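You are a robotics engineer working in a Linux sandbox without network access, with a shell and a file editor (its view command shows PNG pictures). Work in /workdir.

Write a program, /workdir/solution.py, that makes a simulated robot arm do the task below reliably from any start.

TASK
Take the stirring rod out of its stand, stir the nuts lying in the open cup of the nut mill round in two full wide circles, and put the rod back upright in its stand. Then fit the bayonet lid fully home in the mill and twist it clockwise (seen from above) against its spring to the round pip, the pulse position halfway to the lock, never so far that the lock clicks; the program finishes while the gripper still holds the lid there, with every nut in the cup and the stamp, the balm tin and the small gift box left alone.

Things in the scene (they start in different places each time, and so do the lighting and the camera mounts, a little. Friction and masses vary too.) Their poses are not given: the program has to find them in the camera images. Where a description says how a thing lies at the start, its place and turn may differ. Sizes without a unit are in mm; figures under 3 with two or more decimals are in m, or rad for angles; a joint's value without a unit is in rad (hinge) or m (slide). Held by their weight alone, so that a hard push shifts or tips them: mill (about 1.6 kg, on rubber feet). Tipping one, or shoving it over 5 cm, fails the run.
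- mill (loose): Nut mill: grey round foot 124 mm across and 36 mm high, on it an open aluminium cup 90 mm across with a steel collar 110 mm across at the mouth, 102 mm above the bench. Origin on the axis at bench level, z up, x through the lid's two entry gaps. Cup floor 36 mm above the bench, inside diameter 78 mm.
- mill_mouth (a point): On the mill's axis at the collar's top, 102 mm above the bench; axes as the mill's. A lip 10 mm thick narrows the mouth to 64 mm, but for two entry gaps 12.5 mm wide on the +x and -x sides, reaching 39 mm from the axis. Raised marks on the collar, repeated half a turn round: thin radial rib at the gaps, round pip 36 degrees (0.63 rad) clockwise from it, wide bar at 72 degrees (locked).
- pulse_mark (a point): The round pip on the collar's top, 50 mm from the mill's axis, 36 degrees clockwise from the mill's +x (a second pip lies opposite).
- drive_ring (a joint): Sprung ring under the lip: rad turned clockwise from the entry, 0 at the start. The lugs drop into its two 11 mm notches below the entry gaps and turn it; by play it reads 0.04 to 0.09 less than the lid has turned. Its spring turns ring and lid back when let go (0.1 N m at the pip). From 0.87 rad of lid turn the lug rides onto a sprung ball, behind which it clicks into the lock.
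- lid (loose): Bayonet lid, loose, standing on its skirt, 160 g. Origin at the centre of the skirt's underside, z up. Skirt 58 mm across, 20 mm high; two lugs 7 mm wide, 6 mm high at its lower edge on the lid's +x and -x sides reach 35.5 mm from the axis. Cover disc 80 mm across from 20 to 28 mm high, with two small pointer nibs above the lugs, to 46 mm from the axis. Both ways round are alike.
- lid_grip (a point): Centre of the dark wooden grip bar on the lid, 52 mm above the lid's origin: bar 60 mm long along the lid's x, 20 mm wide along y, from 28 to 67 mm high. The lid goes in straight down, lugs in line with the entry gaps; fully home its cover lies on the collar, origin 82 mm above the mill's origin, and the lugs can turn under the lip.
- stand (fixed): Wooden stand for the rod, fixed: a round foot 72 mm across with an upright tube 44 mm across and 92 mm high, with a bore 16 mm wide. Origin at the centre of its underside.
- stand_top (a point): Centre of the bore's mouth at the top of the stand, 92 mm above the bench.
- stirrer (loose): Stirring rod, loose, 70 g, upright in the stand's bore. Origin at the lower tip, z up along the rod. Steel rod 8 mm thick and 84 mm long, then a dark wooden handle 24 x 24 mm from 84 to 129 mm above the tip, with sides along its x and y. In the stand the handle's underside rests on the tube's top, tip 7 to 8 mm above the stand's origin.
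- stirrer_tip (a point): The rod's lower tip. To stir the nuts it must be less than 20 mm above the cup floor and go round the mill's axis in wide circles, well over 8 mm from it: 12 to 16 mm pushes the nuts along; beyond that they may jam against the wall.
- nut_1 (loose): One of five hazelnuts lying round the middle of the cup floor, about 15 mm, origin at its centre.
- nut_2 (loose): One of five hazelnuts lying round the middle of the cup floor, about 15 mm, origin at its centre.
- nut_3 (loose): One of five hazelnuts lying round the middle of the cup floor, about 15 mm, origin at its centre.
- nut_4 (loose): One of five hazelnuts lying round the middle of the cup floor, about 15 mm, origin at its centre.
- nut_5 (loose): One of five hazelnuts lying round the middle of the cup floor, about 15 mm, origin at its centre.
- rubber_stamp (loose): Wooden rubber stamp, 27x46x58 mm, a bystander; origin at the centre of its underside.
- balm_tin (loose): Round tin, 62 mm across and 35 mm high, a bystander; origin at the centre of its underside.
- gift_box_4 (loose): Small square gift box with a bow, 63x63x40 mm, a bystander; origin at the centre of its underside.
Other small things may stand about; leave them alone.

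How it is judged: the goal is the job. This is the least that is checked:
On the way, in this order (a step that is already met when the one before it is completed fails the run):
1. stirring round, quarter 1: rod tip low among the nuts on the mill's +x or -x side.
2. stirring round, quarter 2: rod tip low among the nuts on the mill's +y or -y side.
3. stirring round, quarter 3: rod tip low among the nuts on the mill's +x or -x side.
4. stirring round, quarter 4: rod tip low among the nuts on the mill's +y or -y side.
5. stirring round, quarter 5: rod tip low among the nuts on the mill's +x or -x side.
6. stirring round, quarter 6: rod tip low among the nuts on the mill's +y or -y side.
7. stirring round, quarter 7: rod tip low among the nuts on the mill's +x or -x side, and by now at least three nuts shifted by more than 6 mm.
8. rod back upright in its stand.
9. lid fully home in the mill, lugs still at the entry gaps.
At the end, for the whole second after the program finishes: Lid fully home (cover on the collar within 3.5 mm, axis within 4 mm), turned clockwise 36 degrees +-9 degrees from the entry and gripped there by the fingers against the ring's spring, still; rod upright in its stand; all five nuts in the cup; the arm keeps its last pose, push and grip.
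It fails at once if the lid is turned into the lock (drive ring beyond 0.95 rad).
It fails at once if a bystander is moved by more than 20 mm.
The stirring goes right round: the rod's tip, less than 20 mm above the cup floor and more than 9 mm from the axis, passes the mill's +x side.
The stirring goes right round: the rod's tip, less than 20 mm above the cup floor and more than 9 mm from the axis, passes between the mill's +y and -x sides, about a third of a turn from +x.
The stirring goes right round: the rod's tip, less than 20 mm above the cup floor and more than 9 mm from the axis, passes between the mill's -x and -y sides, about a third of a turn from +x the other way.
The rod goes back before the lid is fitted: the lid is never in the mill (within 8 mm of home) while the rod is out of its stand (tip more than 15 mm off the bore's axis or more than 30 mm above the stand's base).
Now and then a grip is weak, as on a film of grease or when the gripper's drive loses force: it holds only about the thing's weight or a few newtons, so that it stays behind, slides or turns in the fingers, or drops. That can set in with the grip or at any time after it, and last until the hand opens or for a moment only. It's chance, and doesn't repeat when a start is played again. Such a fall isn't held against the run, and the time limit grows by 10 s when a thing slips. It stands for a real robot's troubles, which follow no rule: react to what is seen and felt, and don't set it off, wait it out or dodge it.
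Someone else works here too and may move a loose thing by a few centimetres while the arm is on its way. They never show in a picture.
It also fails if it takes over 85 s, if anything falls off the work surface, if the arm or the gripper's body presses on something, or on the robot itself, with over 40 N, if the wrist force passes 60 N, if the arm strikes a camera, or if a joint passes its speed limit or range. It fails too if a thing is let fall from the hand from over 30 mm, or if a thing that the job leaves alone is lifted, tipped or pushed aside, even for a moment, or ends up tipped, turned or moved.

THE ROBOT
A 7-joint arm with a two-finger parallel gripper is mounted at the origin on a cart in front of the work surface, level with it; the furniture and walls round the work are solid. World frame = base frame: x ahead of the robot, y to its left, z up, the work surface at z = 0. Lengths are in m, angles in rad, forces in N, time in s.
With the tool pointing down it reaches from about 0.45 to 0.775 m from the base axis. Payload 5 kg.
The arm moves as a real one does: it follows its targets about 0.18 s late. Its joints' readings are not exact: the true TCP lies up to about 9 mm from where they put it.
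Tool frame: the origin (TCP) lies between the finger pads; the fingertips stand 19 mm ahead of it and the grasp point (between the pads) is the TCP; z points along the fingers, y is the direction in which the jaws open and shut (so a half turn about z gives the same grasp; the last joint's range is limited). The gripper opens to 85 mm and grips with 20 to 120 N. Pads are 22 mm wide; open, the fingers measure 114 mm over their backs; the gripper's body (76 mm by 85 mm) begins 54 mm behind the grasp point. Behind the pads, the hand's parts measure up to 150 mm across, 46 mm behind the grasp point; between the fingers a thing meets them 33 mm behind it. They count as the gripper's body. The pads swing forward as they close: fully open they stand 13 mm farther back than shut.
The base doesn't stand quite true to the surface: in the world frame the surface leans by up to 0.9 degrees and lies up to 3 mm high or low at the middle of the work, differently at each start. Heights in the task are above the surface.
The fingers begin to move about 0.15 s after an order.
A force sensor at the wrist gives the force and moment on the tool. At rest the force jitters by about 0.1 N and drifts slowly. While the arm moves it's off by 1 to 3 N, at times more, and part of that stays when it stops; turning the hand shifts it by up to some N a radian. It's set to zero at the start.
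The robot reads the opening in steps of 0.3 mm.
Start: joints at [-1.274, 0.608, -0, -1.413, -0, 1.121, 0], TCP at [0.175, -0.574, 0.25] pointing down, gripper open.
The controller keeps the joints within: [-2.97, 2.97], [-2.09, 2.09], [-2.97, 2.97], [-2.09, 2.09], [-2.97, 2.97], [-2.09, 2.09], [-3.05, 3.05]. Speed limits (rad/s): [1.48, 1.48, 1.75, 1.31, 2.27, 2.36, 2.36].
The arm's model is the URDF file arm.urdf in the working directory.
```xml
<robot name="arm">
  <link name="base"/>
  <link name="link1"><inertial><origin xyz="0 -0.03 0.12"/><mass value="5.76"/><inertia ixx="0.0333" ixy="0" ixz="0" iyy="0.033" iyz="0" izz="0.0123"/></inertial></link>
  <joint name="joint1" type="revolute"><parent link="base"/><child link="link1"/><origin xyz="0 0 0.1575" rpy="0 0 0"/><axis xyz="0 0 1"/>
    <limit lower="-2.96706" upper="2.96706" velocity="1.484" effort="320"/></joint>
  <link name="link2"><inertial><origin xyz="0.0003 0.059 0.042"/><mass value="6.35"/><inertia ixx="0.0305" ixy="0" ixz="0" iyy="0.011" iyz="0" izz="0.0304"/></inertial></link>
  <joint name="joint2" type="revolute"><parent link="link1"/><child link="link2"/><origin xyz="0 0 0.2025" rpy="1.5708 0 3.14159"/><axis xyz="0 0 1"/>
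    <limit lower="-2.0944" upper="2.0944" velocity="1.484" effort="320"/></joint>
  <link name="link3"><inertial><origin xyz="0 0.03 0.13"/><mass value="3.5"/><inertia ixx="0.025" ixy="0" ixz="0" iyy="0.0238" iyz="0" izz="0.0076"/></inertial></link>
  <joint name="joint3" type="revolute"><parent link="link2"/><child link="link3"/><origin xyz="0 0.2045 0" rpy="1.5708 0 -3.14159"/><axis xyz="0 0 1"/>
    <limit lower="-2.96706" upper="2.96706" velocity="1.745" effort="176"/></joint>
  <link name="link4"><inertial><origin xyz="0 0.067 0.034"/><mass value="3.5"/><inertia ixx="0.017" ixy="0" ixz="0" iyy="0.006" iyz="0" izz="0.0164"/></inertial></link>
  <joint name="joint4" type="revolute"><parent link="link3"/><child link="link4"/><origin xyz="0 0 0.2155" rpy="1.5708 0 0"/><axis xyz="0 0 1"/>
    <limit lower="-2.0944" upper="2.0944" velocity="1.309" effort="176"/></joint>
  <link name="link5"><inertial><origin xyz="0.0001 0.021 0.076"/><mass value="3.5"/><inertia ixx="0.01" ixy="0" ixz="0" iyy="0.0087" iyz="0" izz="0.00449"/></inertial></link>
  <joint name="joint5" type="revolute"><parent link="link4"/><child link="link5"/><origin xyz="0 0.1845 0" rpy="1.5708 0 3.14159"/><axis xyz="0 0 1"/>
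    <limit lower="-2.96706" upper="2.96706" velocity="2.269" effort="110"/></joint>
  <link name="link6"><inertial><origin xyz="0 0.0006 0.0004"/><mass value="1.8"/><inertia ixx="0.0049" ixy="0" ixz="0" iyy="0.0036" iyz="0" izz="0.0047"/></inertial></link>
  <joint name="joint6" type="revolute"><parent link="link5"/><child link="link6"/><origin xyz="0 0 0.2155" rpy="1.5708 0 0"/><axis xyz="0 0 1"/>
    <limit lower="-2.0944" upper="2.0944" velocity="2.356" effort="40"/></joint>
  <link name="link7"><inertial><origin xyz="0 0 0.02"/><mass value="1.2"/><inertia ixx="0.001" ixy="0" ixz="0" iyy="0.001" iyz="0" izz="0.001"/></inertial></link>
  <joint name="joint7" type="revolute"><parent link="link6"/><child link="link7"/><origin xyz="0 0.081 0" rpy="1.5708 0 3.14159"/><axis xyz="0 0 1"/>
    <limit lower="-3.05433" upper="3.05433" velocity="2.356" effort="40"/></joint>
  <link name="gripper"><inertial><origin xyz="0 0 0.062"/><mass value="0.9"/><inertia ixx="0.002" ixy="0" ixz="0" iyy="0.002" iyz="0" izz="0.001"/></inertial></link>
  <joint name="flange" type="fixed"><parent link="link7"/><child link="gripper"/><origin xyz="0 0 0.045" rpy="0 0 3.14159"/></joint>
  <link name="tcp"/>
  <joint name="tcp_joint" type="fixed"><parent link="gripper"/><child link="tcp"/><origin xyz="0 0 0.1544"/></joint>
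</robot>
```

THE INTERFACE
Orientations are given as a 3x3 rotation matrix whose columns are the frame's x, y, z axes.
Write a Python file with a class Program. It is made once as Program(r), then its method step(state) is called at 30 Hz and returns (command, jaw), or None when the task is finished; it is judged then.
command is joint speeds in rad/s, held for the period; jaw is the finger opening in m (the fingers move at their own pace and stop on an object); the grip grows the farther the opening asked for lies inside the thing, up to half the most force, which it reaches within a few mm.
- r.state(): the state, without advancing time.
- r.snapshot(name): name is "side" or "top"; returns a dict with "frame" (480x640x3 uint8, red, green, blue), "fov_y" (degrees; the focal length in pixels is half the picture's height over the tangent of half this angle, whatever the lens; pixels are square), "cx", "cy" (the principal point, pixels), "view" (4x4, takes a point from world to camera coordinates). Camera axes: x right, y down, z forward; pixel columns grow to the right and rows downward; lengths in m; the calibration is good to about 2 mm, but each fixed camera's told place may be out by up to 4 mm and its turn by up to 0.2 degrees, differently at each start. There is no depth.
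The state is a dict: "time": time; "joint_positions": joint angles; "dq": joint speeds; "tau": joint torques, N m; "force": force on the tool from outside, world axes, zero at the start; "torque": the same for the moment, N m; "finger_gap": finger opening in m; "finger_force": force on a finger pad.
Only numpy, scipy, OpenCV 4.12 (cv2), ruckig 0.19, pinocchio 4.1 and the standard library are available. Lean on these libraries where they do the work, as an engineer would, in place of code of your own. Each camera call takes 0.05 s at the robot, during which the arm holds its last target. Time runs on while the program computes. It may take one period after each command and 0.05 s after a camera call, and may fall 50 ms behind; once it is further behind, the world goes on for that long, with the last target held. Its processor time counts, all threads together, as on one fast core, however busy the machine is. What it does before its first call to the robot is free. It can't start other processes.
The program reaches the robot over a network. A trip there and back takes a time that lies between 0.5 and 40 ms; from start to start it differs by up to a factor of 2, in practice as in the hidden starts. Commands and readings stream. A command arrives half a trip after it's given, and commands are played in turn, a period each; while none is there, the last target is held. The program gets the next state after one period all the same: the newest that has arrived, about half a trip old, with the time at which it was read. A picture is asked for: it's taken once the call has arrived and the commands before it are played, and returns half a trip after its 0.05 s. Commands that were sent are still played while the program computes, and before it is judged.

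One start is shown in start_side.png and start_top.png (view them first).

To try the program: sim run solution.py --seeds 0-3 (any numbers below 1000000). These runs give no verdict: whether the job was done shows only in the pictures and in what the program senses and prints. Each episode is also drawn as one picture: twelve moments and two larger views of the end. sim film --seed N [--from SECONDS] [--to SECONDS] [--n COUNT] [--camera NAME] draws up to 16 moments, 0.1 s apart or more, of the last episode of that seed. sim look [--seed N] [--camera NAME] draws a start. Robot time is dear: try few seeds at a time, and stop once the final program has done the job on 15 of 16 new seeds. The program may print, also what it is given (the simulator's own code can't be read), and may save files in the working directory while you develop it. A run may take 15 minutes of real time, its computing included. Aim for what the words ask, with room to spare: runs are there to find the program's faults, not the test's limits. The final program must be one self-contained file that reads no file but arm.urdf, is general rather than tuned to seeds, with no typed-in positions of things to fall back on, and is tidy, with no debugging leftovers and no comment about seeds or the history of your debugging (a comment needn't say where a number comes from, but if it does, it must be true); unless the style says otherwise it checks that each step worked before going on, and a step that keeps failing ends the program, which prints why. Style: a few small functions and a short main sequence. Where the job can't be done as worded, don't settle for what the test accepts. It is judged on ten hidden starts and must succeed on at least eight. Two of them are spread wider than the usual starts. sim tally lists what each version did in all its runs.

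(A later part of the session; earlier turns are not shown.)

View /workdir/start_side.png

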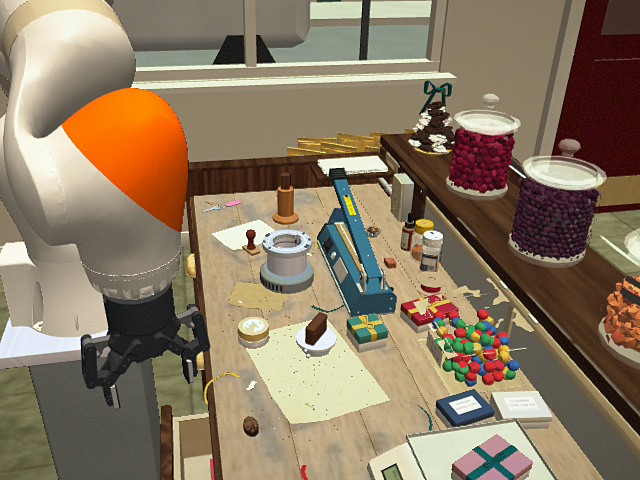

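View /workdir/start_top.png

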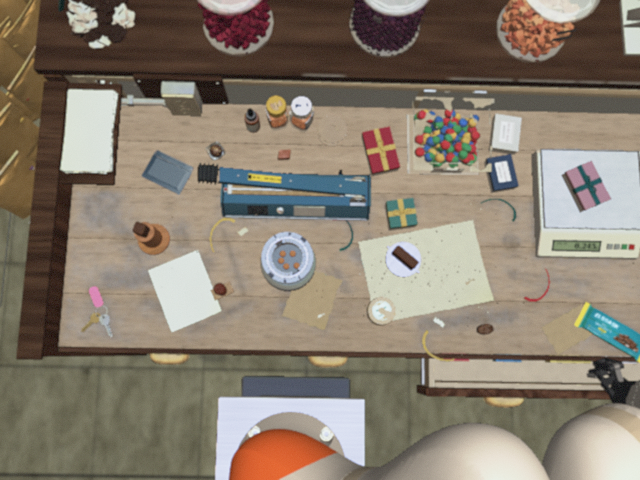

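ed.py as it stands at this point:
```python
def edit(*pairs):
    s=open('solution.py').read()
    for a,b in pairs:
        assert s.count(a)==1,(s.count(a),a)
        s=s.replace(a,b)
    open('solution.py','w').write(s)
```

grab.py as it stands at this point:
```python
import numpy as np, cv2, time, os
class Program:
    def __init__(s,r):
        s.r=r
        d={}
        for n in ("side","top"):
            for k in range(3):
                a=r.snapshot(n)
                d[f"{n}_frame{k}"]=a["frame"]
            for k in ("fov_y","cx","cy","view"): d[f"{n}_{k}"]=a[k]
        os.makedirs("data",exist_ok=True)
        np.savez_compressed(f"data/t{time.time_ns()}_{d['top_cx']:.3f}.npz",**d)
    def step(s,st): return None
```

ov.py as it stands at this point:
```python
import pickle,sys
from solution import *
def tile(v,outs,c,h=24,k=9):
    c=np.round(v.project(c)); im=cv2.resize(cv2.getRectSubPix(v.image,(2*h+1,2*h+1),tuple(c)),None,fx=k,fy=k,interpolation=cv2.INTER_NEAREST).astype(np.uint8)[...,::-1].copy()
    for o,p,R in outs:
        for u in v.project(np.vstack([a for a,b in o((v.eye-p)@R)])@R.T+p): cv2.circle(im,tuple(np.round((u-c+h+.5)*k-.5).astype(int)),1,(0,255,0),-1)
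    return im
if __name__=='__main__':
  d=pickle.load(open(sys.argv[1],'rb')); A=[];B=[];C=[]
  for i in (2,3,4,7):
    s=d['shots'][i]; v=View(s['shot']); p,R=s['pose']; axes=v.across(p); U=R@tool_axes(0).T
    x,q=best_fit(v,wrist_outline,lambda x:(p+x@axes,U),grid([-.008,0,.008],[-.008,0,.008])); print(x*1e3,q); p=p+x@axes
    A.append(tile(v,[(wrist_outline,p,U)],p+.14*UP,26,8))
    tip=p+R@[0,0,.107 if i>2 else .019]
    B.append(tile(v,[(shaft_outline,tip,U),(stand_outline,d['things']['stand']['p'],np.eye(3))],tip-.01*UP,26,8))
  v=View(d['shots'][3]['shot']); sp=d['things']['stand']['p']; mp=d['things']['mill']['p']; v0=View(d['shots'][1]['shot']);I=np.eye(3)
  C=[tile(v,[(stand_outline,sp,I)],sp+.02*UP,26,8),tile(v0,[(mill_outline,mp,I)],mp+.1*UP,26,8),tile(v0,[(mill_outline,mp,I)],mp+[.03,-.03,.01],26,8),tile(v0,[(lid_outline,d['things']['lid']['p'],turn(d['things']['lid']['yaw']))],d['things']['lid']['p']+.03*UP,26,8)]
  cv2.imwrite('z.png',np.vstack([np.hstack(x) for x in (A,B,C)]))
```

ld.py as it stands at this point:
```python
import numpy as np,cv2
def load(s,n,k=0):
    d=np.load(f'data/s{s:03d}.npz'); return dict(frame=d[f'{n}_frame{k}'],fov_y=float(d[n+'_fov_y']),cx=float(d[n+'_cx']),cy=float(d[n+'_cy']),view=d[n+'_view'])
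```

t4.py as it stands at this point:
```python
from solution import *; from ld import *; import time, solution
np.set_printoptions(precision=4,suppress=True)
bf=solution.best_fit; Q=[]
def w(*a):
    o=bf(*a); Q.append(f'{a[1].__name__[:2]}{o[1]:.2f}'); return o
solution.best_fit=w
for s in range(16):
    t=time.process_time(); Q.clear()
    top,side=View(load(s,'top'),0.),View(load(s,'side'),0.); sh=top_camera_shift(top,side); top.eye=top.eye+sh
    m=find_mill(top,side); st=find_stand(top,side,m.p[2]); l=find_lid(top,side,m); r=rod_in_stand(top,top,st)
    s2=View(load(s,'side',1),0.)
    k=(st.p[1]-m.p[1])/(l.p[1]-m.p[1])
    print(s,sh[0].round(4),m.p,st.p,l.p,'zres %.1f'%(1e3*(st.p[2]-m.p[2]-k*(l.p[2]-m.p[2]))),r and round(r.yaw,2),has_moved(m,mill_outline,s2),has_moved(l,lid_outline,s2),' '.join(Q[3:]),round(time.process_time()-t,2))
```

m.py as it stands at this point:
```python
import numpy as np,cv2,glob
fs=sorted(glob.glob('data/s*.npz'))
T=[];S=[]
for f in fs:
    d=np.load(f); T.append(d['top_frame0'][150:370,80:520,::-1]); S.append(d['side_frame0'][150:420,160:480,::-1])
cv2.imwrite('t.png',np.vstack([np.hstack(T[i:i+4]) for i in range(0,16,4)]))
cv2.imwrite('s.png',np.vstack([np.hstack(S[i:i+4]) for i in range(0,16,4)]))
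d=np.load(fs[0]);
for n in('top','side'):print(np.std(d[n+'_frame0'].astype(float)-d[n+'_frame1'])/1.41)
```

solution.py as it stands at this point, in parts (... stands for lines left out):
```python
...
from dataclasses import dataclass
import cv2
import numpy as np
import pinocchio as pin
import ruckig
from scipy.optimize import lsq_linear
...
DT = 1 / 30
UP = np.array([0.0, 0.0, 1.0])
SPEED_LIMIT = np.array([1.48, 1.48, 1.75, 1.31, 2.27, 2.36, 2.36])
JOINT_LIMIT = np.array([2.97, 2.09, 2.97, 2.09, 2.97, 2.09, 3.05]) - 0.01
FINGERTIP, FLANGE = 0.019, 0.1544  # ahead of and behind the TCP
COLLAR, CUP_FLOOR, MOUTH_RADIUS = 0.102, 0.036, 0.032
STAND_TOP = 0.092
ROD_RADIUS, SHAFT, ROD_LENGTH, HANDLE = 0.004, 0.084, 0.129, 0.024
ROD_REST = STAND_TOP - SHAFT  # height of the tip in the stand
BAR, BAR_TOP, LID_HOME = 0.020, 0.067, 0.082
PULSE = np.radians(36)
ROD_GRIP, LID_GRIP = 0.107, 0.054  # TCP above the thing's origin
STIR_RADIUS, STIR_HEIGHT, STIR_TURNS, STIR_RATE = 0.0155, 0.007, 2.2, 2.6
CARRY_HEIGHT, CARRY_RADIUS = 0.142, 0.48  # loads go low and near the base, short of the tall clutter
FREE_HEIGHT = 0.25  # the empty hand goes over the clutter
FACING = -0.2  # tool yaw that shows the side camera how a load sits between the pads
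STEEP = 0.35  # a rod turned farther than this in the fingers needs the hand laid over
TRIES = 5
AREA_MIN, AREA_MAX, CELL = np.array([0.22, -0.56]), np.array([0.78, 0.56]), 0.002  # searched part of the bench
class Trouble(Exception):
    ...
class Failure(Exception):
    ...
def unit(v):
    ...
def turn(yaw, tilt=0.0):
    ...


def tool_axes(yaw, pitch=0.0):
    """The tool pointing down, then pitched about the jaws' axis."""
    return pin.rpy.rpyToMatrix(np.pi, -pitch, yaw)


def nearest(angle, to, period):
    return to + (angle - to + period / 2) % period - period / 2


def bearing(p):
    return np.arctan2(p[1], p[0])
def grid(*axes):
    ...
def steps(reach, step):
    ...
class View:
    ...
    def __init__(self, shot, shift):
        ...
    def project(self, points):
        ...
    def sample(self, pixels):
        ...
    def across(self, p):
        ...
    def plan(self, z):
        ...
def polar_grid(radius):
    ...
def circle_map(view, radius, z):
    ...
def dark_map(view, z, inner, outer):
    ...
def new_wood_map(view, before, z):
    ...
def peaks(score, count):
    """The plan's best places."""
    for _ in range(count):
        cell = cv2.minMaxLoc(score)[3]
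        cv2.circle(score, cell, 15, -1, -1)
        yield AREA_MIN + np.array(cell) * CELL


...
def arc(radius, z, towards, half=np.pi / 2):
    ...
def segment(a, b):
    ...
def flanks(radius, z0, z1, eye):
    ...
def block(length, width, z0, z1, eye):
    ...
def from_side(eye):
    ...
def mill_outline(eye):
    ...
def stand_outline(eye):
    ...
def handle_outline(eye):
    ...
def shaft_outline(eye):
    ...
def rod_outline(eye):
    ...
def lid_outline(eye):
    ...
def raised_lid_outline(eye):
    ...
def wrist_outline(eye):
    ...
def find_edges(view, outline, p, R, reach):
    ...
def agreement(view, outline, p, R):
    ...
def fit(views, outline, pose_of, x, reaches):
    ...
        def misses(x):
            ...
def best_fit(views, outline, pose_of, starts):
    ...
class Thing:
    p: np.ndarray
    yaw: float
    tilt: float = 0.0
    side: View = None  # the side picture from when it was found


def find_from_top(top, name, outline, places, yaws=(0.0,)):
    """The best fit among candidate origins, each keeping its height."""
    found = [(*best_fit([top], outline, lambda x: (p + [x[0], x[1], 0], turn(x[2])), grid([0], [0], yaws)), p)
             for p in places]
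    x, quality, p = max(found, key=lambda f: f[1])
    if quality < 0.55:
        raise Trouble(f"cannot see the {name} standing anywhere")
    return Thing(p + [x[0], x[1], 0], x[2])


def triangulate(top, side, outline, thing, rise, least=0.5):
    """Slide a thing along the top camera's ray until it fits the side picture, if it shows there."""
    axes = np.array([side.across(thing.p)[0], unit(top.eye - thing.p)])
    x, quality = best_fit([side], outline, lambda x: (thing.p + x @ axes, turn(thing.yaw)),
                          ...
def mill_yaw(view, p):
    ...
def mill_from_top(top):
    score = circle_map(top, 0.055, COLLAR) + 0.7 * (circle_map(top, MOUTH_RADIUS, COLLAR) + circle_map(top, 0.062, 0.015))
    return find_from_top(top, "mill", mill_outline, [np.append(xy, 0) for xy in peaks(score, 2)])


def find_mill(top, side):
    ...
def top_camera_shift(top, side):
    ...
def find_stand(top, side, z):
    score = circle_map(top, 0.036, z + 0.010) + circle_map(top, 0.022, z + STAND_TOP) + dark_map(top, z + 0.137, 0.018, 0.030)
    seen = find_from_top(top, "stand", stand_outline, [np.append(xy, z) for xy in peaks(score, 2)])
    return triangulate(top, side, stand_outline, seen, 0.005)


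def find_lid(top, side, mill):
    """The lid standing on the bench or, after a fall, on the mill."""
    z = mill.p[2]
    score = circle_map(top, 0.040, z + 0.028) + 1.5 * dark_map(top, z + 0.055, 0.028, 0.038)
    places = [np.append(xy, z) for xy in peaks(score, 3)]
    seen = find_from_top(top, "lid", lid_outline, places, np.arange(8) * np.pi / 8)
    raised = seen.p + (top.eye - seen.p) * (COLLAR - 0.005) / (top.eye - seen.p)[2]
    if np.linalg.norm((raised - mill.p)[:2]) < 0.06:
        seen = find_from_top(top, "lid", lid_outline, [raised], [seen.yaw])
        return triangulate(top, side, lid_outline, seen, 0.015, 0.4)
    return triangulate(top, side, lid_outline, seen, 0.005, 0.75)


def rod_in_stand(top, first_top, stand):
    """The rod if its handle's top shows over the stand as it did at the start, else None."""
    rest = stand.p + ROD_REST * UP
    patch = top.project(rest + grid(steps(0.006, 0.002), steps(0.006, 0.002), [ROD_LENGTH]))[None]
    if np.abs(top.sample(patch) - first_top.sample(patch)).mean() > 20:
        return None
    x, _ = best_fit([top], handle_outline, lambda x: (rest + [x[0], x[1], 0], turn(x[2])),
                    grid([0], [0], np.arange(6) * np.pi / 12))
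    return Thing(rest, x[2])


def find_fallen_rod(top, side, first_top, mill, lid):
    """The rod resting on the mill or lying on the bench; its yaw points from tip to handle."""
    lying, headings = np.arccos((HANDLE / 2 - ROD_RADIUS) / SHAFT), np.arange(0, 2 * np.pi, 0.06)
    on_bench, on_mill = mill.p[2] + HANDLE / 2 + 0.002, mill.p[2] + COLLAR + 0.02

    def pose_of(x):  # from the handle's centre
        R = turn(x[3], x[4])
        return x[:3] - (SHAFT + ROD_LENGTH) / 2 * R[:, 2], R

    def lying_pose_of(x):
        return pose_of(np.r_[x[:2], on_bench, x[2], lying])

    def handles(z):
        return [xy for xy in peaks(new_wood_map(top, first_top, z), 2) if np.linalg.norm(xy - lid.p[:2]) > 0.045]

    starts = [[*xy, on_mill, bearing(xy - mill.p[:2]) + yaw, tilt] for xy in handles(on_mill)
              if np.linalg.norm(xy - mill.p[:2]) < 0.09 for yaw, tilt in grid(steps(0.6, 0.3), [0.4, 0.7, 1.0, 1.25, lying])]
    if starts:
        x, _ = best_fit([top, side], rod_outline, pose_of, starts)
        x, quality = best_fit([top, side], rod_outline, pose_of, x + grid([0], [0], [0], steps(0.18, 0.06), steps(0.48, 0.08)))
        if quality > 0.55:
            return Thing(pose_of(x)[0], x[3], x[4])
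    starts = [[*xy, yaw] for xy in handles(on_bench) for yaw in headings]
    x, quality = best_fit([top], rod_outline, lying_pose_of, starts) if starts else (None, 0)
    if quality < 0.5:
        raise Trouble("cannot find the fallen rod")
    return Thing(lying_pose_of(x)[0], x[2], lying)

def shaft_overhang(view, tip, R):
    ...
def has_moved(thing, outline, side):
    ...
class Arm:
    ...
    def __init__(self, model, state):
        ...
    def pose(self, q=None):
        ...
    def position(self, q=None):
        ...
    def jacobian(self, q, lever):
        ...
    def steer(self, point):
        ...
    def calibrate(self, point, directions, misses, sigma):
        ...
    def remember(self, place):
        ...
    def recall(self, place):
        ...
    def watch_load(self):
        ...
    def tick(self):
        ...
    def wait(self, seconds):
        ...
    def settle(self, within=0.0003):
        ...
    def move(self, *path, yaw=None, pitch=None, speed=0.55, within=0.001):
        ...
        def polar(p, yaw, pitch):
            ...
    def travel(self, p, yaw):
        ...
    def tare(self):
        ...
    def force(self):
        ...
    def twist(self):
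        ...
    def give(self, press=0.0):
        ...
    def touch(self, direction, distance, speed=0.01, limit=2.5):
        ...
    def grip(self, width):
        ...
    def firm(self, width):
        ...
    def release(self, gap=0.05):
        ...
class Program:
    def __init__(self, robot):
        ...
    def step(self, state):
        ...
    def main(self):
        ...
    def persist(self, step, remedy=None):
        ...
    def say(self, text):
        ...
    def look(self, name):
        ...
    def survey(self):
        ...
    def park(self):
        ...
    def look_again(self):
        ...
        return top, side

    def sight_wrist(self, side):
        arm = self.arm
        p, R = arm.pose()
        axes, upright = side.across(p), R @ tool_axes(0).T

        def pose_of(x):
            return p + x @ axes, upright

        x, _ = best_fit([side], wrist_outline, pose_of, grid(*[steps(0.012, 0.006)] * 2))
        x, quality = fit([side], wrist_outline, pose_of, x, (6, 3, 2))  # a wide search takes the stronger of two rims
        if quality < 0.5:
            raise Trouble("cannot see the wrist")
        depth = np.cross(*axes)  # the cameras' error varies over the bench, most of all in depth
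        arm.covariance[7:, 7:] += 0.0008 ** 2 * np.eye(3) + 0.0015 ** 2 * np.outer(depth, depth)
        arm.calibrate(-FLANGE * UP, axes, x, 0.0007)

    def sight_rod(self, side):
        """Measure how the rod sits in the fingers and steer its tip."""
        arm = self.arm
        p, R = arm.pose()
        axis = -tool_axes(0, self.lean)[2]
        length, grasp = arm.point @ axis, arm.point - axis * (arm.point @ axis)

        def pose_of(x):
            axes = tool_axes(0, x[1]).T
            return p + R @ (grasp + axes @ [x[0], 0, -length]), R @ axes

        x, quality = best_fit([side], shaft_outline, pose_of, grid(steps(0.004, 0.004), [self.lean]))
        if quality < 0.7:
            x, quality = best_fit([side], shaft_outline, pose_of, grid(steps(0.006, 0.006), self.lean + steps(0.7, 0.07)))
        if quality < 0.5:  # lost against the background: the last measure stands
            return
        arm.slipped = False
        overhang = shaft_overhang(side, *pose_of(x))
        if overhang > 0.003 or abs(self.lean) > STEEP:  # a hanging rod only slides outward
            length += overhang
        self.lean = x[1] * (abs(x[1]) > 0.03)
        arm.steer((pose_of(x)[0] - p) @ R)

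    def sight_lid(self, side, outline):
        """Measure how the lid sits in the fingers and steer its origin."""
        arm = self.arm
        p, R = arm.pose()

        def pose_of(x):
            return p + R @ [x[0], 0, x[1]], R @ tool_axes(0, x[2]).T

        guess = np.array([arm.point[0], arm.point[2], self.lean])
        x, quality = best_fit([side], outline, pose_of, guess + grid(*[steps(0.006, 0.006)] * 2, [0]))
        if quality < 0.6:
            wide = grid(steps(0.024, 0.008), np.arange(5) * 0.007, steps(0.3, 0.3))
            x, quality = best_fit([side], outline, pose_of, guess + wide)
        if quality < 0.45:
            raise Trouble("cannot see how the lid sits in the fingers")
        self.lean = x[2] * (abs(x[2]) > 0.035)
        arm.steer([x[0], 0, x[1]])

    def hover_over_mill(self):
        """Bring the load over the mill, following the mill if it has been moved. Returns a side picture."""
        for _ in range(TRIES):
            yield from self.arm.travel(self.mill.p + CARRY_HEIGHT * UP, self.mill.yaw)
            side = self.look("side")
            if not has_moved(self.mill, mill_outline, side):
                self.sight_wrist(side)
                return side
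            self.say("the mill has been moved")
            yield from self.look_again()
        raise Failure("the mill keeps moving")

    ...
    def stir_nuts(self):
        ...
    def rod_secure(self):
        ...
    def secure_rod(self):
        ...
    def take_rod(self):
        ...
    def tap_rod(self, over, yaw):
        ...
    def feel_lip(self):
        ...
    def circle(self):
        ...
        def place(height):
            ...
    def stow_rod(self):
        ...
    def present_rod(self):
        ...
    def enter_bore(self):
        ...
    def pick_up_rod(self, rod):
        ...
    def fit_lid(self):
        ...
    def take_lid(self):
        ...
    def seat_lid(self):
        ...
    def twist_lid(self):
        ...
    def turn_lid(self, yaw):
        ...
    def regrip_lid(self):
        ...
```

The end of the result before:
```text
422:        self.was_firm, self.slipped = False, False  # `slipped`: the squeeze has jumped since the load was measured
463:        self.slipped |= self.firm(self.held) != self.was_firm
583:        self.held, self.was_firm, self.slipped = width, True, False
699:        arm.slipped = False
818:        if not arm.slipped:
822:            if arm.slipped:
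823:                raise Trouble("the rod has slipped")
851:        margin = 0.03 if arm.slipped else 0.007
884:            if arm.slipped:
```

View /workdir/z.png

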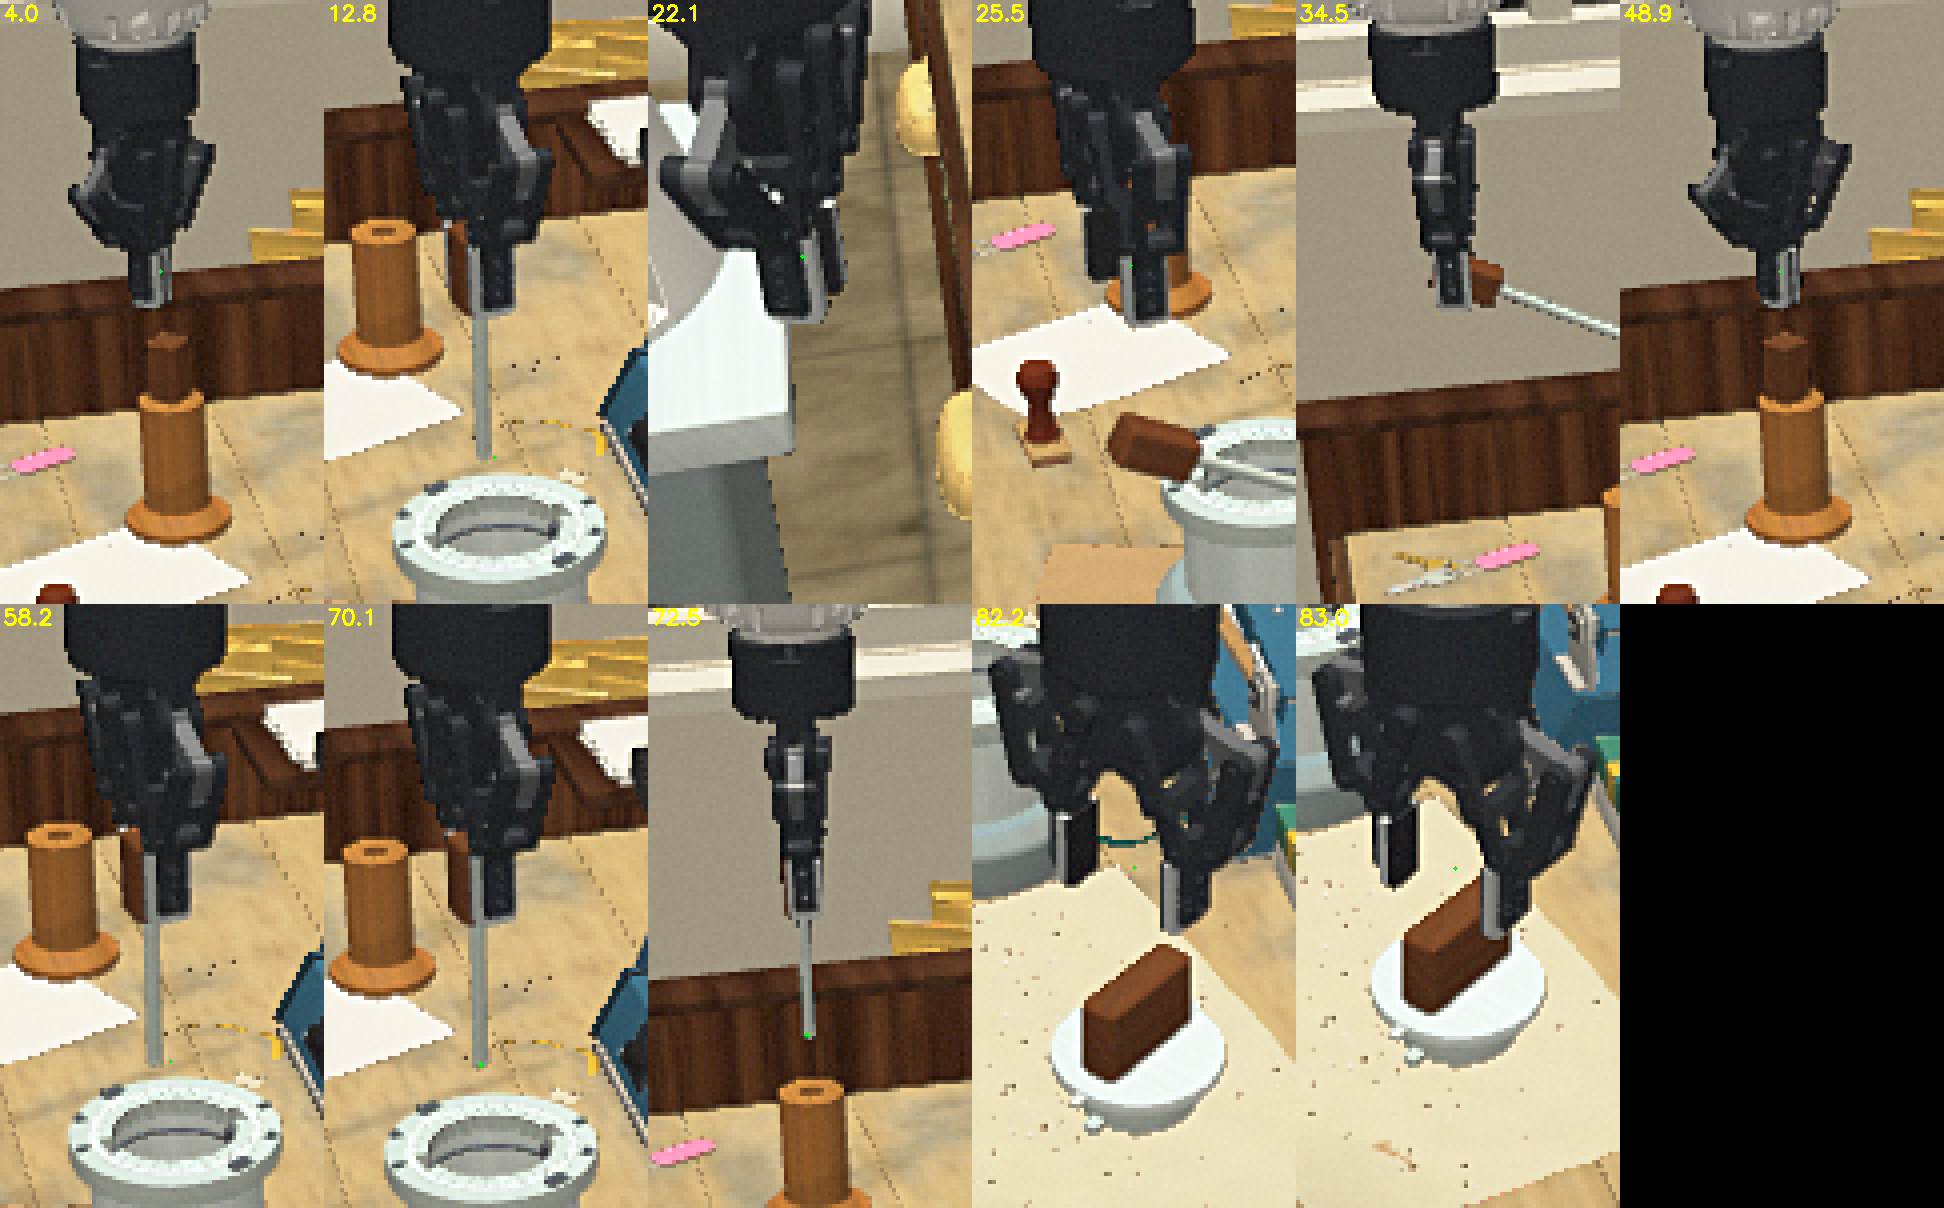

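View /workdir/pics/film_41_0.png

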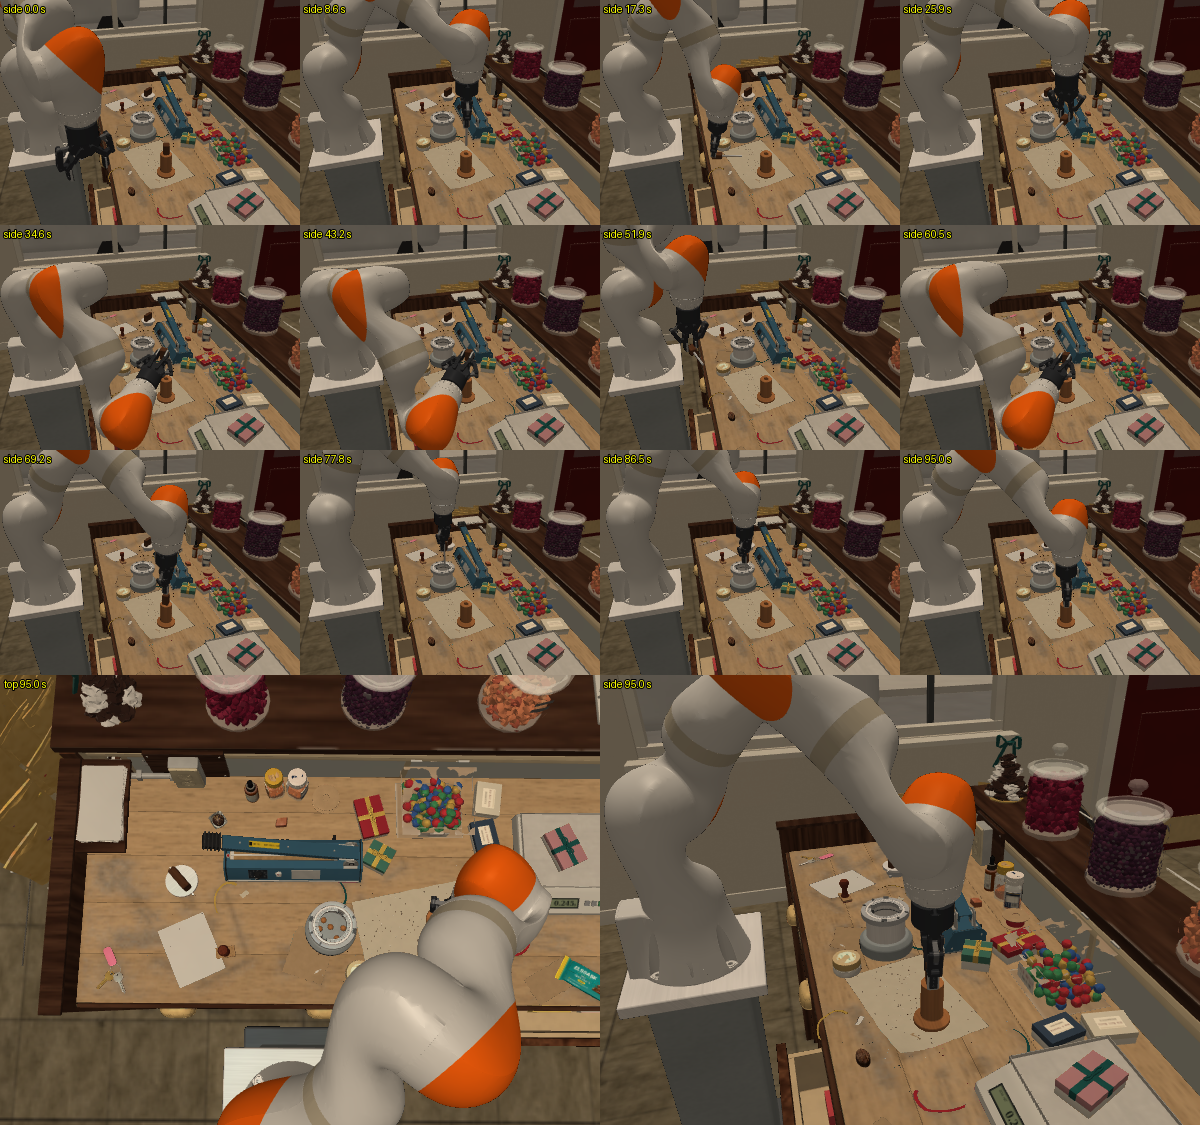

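```bash
cd /workdir; python - <<'E'
from ed import edit
s=open('solution.py').read()
a=s.index('        def pose_of(x):\n            return p + R @ [x[0], 0, x[1]]'); b=s.index('    def hover_over_mill')
s=s[:a]+'''        def pose_of(x):
            return held_pose(p, R, *x)

        guess = grip_of(arm.point, self.lean)
        x, quality = best_fit([side], outline, pose_of, guess + grid(steps(0.006, 0.006), steps(0.006, 0.006), [0]))
        if quality < 0.65:
            wide = grid(steps(0.024, 0.008), np.arange(4) * 0.008, steps(0.6, 0.2))
            x, quality = best_fit([side], outline, pose_of, guess + wide)
        if quality < 0.45:
            raise Trouble("cannot see how the lid sits in the fingers")
        self.adopt_grip(x, 0.045)

    def adopt_grip(self, x, noise):
        """Steer the load's origin as measured; a lean within the measure's noise counts as none."""
        self.arm.steer(held_pose(np.zeros(3), np.eye(3), *x)[0])
        self.arm.slipped, self.lean = False, x[2] * (abs(x[2]) > noise)

'''+s[b:]
a=s.index('        axis = -tool_axes(0, self.lean)[2]'); b=s.index('    def sight_lid')
s=s[:a]+'''        offset, length, lean = grip_of(arm.point, self.lean)

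        def pose_of(x):
            return held_pose(p, R, x[0], length, x[1])

        x, quality = best_fit([side], shaft_outline, pose_of, grid(offset + steps(0.004, 0.004), [lean]))
        if quality < 0.7:
            x, quality = best_fit([side], shaft_outline, pose_of, grid(offset + steps(0.006, 0.006), lean + steps(0.7, 0.035)))
        if quality < 0.5:  # lost against the background: the last measure stands
            return
        overhang = shaft_overhang(side, *pose_of(x))
        slid = overhang > 0.003 or abs(lean) > STEEP  # a hanging rod only slides outward
        self.adopt_grip([x[0], length + overhang * slid, x[1]], 0.03)

'''+s[b:]
open('solution.py','w').write(s)
edit(('''def nearest(''','''def held_pose(p, R, offset, length, lean):
    """Pose of a load in a tool at p, R. It can only move in the plane of the pads: its axis passes
    `offset` from the TCP, its origin is `length` below, and it is upright when the tool's pitch is `lean`."""
    axes = R @ tool_axes(0, lean).T
    return p + axes @ [offset, 0, -length], axes


def grip_of(origin, lean):
    """The offset, length and lean of a load with this origin in the tool's frame."""
    x, _, z = tool_axes(0, lean) @ origin
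    return np.array([x, -z, lean])


def nearest('''),
('''def find_from_top(top, name, outline, places, yaws=(0.0,)):
    """The best fit among candidate origins, each keeping its height."""
    found = [(*best_fit([top], outline, lambda x: (p + [x[0], x[1], 0], turn(x[2])), grid([0], [0], yaws)), p)
             for p in places]
    x, quality, p = max(found, key=lambda f: f[1])
    if quality < 0.55:
        raise Trouble(f"cannot see the {name} standing anywhere")
    return Thing(p + [x[0], x[1], 0], x[2])
''','''def fit_from_top(top, outline, xy, z, yaws):
    x, quality = best_fit([top], outline, lambda x: (np.append(x[:2], z), turn(x[2])), [[*xy, yaw] for yaw in yaws])
    return Thing(np.append(x[:2], z), x[2]), quality


def find_from_top(top, name, outline, score, z, yaws=(0.0,)):
    """Of the best places in the plan, the one where score and fit together are highest."""
    found = [(*fit_from_top(top, outline, xy, z, yaws), value) for xy, value in peaks(score, 3)]
    thing, quality, _ = max(found, key=lambda f: f[1] + 0.4 * f[2])
    if quality < 0.5:
        raise Trouble(f"cannot see the {name} standing anywhere")
    return thing
'''),
('''    """The plan's best places."""
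    for _ in range(count):
        cell = cv2.minMaxLoc(score)[3]
        cv2.circle(score, cell, 15, -1, -1)
        yield AREA_MIN + np.array(cell) * CELL
''','''    """The plan's best places, with their scores."""
    for _ in range(count):
        _, value, _, cell = cv2.minMaxLoc(score)
        cv2.circle(score, cell, 15, -1, -1)
        yield AREA_MIN + np.array(cell) * CELL, value
'''),
('mill_outline, [np.append(xy, 0) for xy in peaks(score, 2)])','mill_outline, score, 0.0)'),
('stand_outline, [np.append(xy, z) for xy in peaks(score, 2)])','stand_outline, score, z)'),
('''    places = [np.append(xy, z) for xy in peaks(score, 3)]
    seen = find_from_top(top, "lid", lid_outline, places, np''','''    seen = find_from_top(top, "lid", lid_outline, score, z, np'''),
('seen = find_from_top(top, "lid", lid_outline, [raised], [seen.yaw])','seen, _ = fit_from_top(top, lid_outline, raised[:2], raised[2], [seen.yaw])'),
('[xy for xy in peaks(new_wood','[xy for xy, _ in peaks(new_wood'),
('''    x, _ = best_fit([top], handle_outline, lambda x: (rest + [x[0], x[1], 0], turn(x[2])),
                    grid([0], [0], np.arange(6) * np.pi / 12))
    return Thing(rest, x[2])''','''    return Thing(rest, fit_from_top(top, handle_outline, rest[:2], rest[2], np.arange(6) * np.pi / 12)[0].yaw)'''),
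)
E
sed -i 's/range(3)/range(1)/; s|f"data/t{time.*npz"|f"data/t{time.time_ns()}.npz"|' grab.py; grep -n savez grab.py; sim run grab.py --seeds 100-147 > /dev/null; i=100; for f in data/t*.npz; do mv $f data/s$i.npz; i=$((i+1)); done; ls data | wc -l
cat > t4.py <<'E'
from ov import *; from ld import *; import solution,glob
np.set_printoptions(precision=3,suppress=True)
pk,ft,bf=solution.peaks,solution.fit_from_top,solution.best_fit; Q=[];V=[];B=[]
def p2(*a):
    for xy,v in pk(*a): V.append(v); yield xy,v
def f2(*a):
    o=ft(*a); Q.append(o[1]); return o
def b2(*a):
    o=bf(*a)
    if a[0][0].eye[2]<1: B.append(o[1])
    return o
solution.peaks,solution.fit_from_top,solution.best_fit=p2,f2,b2; T=[]
for f in sorted(glob.glob('data/s*.npz'))[16:]:
    s=int(f[6:9]); top,side=View(load(s,'top'),0.),View(load(s,'side'),0.); sh=top_camera_shift(top,side); top.eye=top.eye+sh; Q.clear();V.clear();B.clear()
    m=find_mill(top,side); st=find_stand(top,side,m.p[2]); l=find_lid(top,side,m); r=rod_in_stand(top,top,st)
    t=(np.array(Q[:9])+.4*np.array(V)).reshape(3,3); k=(st.p[1]-m.p[1])/(l.p[1]-m.p[1])
    print(s,m.p,round(m.yaw,2),st.p,l.p,'r %.3f %.3f %.3f d %.3f'%(*[np.hypot(*x.p[:2]) for x in (m,st,l)],np.linalg.norm(m.p-l.p)),'zres %4.1f'%(1e3*(st.p[2]-m.p[2]-k*(l.p[2]-m.p[2]))),'q',np.round(Q[:9:3],2),'margin',np.round(t[:,0]-t[:,1:].max(1),2),'side',np.round(B,2))
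    T.append(np.hstack([tile(top,[(lid_outline,l.p,turn(l.yaw))],l.p+.04*UP,22,2),tile(top,[(handle_outline,r.p,turn(r.yaw))],r.p+.1*UP,22,2)]))
cv2.imwrite('z.png',np.vstack([np.hstack(T[i:i+8]) for i in range(0,48,8)]))
E
python t4.py
```

View /workdir/z.png

```text
12:        np.savez_compressed(f"data/t{time.time_ns()}.npz",**d)
64
100 [ 0.442  0.075 -0.002] 0.43 [ 0.443 -0.282 -0.005] [0.515 0.344 0.001] r 0.448 0.525 0.619 d 0.278 zres  0.3 q [0.75 0.78 0.95] margin [0.8  0.56 0.71] side [0.86 0.92 0.85]
101 [ 0.453  0.049 -0.006] 0.11 [ 0.494 -0.389 -0.003] [ 0.607  0.373 -0.006] r 0.456 0.629 0.713 d 0.358 zres  3.2 q [0.81 0.83 0.91] margin [0.91 0.44 0.67] side [0.86 0.87 0.89]
102 [ 0.45   0.038 -0.012] -0.33 [ 0.469  0.23  -0.012] [ 0.511 -0.331 -0.013] r 0.451 0.522 0.609 d 0.374 zres  0.1 q [0.75 0.83 0.88] margin [0.98 0.45 0.62] side [0.91 0.72 0.84]
103 [ 0.444 -0.051  0.001] -0.55 [0.378 0.235 0.001] [ 0.559 -0.302  0.002] r 0.447 0.446 0.635 d 0.276 zres  1.3 q [0.69 0.73 0.92] margin [0.7  0.73 0.66] side [0.78 0.85 0.89]
104 [ 0.443  0.143 -0.001] -0.46 [ 0.493 -0.36  -0.003] [0.512 0.366 0.001] r 0.466 0.610 0.629 d 0.233 zres  3.5 q [0.74 0.8  0.92] margin [0.74 0.83 0.69] side [0.86 0.87 0.81]
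105 [ 0.458  0.113 -0.004] 0.01 [ 0.446 -0.267 -0.004] [ 0.583  0.324 -0.005] r 0.472 0.520 0.667 d 0.245 zres -1.3 q [0.69 0.81 0.92] margin [0.62 0.72 0.67] side [0.9  0.92 0.87]
106 [ 0.435  0.084 -0.   ] -0.45 [0.457 0.407 0.002] [ 0.356 -0.242 -0.001] r 0.443 0.612 0.430 d 0.335 zres  1.5 q [0.68 0.76 0.89] margin [0.83 0.45 0.69] side [0.84 0.91 0.83]
107 [ 0.448  0.073 -0.003] 0.28 [ 0.552 -0.341  0.001] [ 0.371  0.328 -0.004] r 0.454 0.648 0.496 d 0.266 zres  2.0 q [0.77 0.82 0.85] margin [0.92 0.51 0.6 ] side [0.87 0.95 0.93]
108 [ 0.434 -0.086  0.007] -0.18 [ 0.493 -0.389  0.005] [0.5   0.321 0.013] r 0.443 0.628 0.594 d 0.412 zres  2.1 q [0.79 0.84 0.87] margin [0.94 0.56 0.8 ] side [0.8  0.85 0.85]
109 [0.425 0.017 0.006] 0.02 [ 0.433 -0.415  0.015] [0.546 0.362 0.002] r 0.426 0.600 0.655 d 0.365 zres  2.9 q [0.85 0.84 0.9 ] margin [1.   0.55 0.74] side [0.79 0.82 0.88]
110 [0.453 0.104 0.007] -0.3 [0.553 0.296 0.008] [ 0.571 -0.24   0.011] r 0.464 0.628 0.619 d 0.364 zres  3.0 q [0.73 0.66 0.92] margin [0.88 0.52 0.79] side [0.78 0.82 0.81]
111 [ 0.447 -0.015 -0.002] 0.4 [ 0.385  0.357 -0.004] [ 0.325 -0.337 -0.003] r 0.447 0.525 0.469 d 0.345 zres -2.3 q [0.81 0.84 0.86] margin [1.01 0.59 0.61] side [0.86 0.9  0.88]
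112 [ 0.453  0.021 -0.009] 0.28 [ 0.488 -0.331 -0.007] [ 0.391  0.274 -0.011] r 0.453 0.590 0.477 d 0.260 zres -0.4 q [0.81 0.88 0.74] margin [0.99 0.66 0.45] side [0.85 0.9  0.85]
113 [ 0.434  0.114 -0.001] -0.37 [ 0.381 -0.211 -0.003] [0.413 0.318 0.001] r 0.449 0.436 0.521 d 0.205 zres  1.8 q [0.78 0.8  0.83] margin [0.81 0.62 0.64] side [0.87 0.93 0.82]
114 [0.432 0.013 0.004] -0.02 [0.394 0.148 0.003] [ 0.421 -0.174  0.007] r 0.433 0.421 0.456 d 0.188 zres  1.4 q [0.82 0.76 0.76] margin [0.96 0.58 0.54] side [0.86 0.67 0.87]
115 [ 0.442 -0.033 -0.002] 0.39 [ 0.483 -0.269 -0.002] [ 0.429  0.301 -0.002] r 0.443 0.553 0.524 d 0.335 zres  0.6 q [0.74 0.8  0.84] margin [0.9  0.67 0.52] side [0.87 0.93 0.92]
116 [ 0.449 -0.006  0.   ] -0.07 [0.455 0.262 0.002] [ 0.499 -0.326 -0.001] r 0.449 0.525 0.596 d 0.324 zres  0.3 q [0.78 0.79 0.7 ] margin [0.82 0.52 0.34] side [0.9  0.93 0.76]
117 [0.459 0.082 0.002] -0.17 [ 0.393 -0.266 -0.002] [0.42  0.276 0.002] r 0.466 0.474 0.503 d 0.198 zres -4.1 q [0.86 0.76 0.71] margin [0.89 0.6  0.48] side [0.8  0.84 0.7 ]
118 [ 0.478 -0.013  0.001] -0.55 [0.452 0.241 0.003] [ 0.416 -0.396 -0.002] r 0.478 0.512 0.574 d 0.388 zres  0.4 q [0.72 0.8  0.74] margin [0.67 0.54 0.41] side [0.87 0.93 0.85]
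119 [0.451 0.083 0.001] 0.33 [ 0.389 -0.413 -0.004] [0.58  0.364 0.004] r 0.459 0.567 0.685 d 0.309 zres -0.9 q [0.83 0.83 0.93] margin [0.92 0.51 0.64] side [0.87 0.9  0.89]
120 [ 0.449  0.08  -0.009] 0.37 [ 0.41   0.202 -0.009] [ 0.398 -0.387 -0.001] r 0.456 0.457 0.555 d 0.470 zres  1.6 q [0.7  0.75 0.69] margin [0.81 0.51 0.37] side [0.87 0.71 0.84]
121 [ 0.467 -0.021  0.004] 0.37 [ 0.568 -0.265  0.003] [0.475 0.289 0.006] r 0.468 0.626 0.556 d 0.310 zres  1.0 q [0.75 0.77 0.94] margin [0.92 0.62 0.57] side [0.77 0.91 0.91]
122 [ 0.451 -0.07  -0.003] 0.47 [ 0.455 -0.294 -0.002] [ 0.433  0.373 -0.007] r 0.457 0.542 0.572 d 0.443 zres -0.4 q [0.74 0.81 0.95] margin [0.79 0.66 0.9 ] side [0.84 0.86 0.91]
123 [0.459 0.031 0.003] -0.38 [ 0.467 -0.297 -0.002] [0.529 0.281 0.005] r 0.460 0.553 0.599 d 0.260 zres -2.6 q [0.78 0.74 0.94] margin [0.91 0.69 0.71] side [0.87 0.94 0.89]
124 [ 0.454  0.137 -0.001] 0.29 [0.521 0.342 0.   ] [ 0.459 -0.375 -0.003] r 0.474 0.623 0.592 d 0.511 zres  0.6 q [0.71 0.8  0.88] margin [0.73 0.55 0.66] side [0.85 0.78 0.8 ]
125 [ 0.469  0.036 -0.001] 0.47 [ 0.522 -0.349 -0.001] [ 0.454  0.27  -0.   ] r 0.471 0.628 0.528 d 0.234 zres  1.0 q [0.84 0.83 0.81] margin [0.98 0.49 0.62] side [0.87 0.91 0.9 ]
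126 [ 0.419 -0.063 -0.   ] -0.06 [ 0.442  0.25  -0.004] [ 0.404 -0.447  0.005] r 0.423 0.507 0.603 d 0.384 zres  0.5 q [0.85 0.74 0.87] margin [0.91 0.8  0.66] side [0.88 0.95 0.9 ]
127 [ 0.435 -0.031 -0.001] 0.06 [0.448 0.376 0.   ] [ 0.458 -0.316 -0.001] r 0.436 0.585 0.557 d 0.286 zres  1.9 q [0.83 0.82 0.62] margin [1.   0.53 0.36] side [0.86 0.9  0.77]
128 [ 0.457 -0.008 -0.006] 0.19 [ 0.409  0.21  -0.005] [ 0.446 -0.212 -0.006] r 0.457 0.460 0.494 d 0.204 zres  0.0 q [0.7  0.89 0.93] margin [0.85 0.65 0.75] side [0.87 0.91 0.84]
129 [ 0.433 -0.104 -0.001] 0.47 [ 0.443 -0.253 -0.002] [0.588 0.244 0.004] r 0.446 0.510 0.637 d 0.381 zres  0.4 q [0.76 0.82 0.93] margin [0.87 0.51 0.66] side [0.8  0.9  0.83]
130 [ 0.438  0.066 -0.001] -0.11 [0.399 0.331 0.   ] [ 0.466 -0.272 -0.005] r 0.443 0.518 0.539 d 0.339 zres -1.2 q [0.87 0.78 0.63] margin [1.03 0.75 0.41] side [0.86 0.91 0.84]
131 [ 0.437 -0.049 -0.002] -0.42 [ 0.479  0.285 -0.004] [ 0.358 -0.256 -0.002] r 0.440 0.557 0.440 d 0.221 zres  0.3 q [0.72 0.77 0.75] margin [0.78 0.63 0.51] side [0.85 0.94 0.78]
132 [ 0.424 -0.022  0.006] -0.44 [0.563 0.233 0.006] [ 0.361 -0.352  0.008] r 0.424 0.610 0.504 d 0.336 zres  1.3 q [0.71 0.76 0.82] margin [0.73 0.77 0.72] side [0.83 0.77 0.83]
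133 [ 0.438  0.068 -0.008] 0.09 [ 0.428 -0.369 -0.005] [ 0.556  0.383 -0.011] r 0.443 0.565 0.675 d 0.337 zres  0.0 q [0.82 0.83 0.9 ] margin [0.86 0.69 0.61] side [0.83 0.86 0.77]
134 [ 0.467 -0.027  0.003] 0.53 [ 0.415 -0.233  0.002] [0.452 0.188 0.006] r 0.468 0.476 0.490 d 0.215 zres  3.1 q [0.68 0.77 0.84] margin [0.8  0.63 0.67] side [0.75 0.9  0.88]
135 [ 0.446 -0.036  0.005] 0.34 [ 0.472 -0.404  0.01 ] [ 0.567  0.317 -0.   ] r 0.448 0.621 0.650 d 0.373 zres -0.0 q [0.76 0.82 0.91] margin [0.89 0.59 0.59] side [0.76 0.88 0.92]
136 [0.452 0.023 0.001] -0.54 [ 0.39  -0.372 -0.001] [0.506 0.292 0.004] r 0.453 0.539 0.584 d 0.274 zres  1.6 q [0.8  0.76 0.94] margin [0.82 0.45 0.69] side [0.86 0.85 0.9 ]
137 [ 0.438  0.061 -0.006] 0.15 [ 0.339  0.288 -0.008] [ 0.534 -0.273 -0.003] r 0.443 0.444 0.600 d 0.347 zres  0.2 q [0.83 0.82 0.9 ] margin [0.96 0.61 0.68] side [0.89 0.96 0.85]
138 [ 0.43   0.021 -0.001] -0.08 [ 0.469  0.441 -0.003] [ 0.457 -0.384  0.003] r 0.430 0.644 0.596 d 0.406 zres  2.2 q [0.66 0.77 0.88] margin [0.76 0.46 0.64] side [0.87 0.88 0.84]
139 [ 0.449 -0.015 -0.002] -0.41 [ 0.475 -0.265 -0.003] [ 0.429  0.173 -0.002] r 0.449 0.544 0.462 d 0.189 zres -0.2 q [0.81 0.77 0.84] margin [0.95 0.64 0.47] side [0.84 0.9  0.73]
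140 [ 0.457  0.009 -0.001] -0.33 [ 0.537  0.39  -0.004] [ 0.385 -0.193  0.001] r 0.457 0.664 0.430 d 0.214 zres  2.3 q [0.8  0.77 0.92] margin [1.01 0.41 0.66] side [0.81 0.86 0.84]
141 [0.452 0.113 0.002] -0.38 [ 0.483 -0.416  0.   ] [0.388 0.282 0.002] r 0.465 0.637 0.479 d 0.181 zres  0.9 q [0.88 0.83 0.79] margin [1.01 0.46 0.55] side [0.85 0.91 0.84]
142 [ 0.44  -0.023  0.004] 0.56 [0.367 0.207 0.008] [ 0.514 -0.293 -0.   ] r 0.440 0.421 0.592 d 0.280 zres  1.3 q [0.84 0.74 0.73] margin [0.96 0.6  0.43] side [0.83 0.85 0.84]
143 [ 0.424 -0.116 -0.008] -0.16 [ 0.589 -0.344 -0.011] [ 0.471  0.333 -0.004] r 0.440 0.682 0.577 d 0.452 zres -0.6 q [0.71 0.76 0.95] margin [0.73 0.51 0.82] side [0.88 0.95 0.88]
144 [ 0.428 -0.148  0.   ] -0.49 [ 0.459 -0.32  -0.001] [0.367 0.314 0.002] r 0.453 0.559 0.483 d 0.466 zres -0.7 q [0.74 0.76 0.83] margin [0.94 0.5  0.54] side [0.89 0.95 0.91]
145 [ 0.431  0.04  -0.003] -0.35 [ 0.449 -0.322 -0.001] [ 0.46   0.403 -0.004] r 0.433 0.553 0.611 d 0.363 zres -0.1 q [0.75 0.84 0.91] margin [0.83 0.67 0.75] side [0.91 0.91 0.89]
146 [ 0.439  0.01  -0.004] -0.19 [ 0.466 -0.434 -0.   ] [ 0.486  0.344 -0.007] r 0.439 0.636 0.596 d 0.337 zres -0.7 q [0.73 0.84 0.92] margin [0.79 0.59 0.79] side [0.86 0.89 0.82]
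147 [0.423 0.056 0.007] -0.49 [0.5   0.209 0.009] [ 0.451 -0.385  0.007] r 0.426 0.542 0.593 d 0.441 zres  2.1 q [0.8  0.81 0.89] margin [0.85 0.61 0.8 ] side [0.86 0.76 0.81]
```

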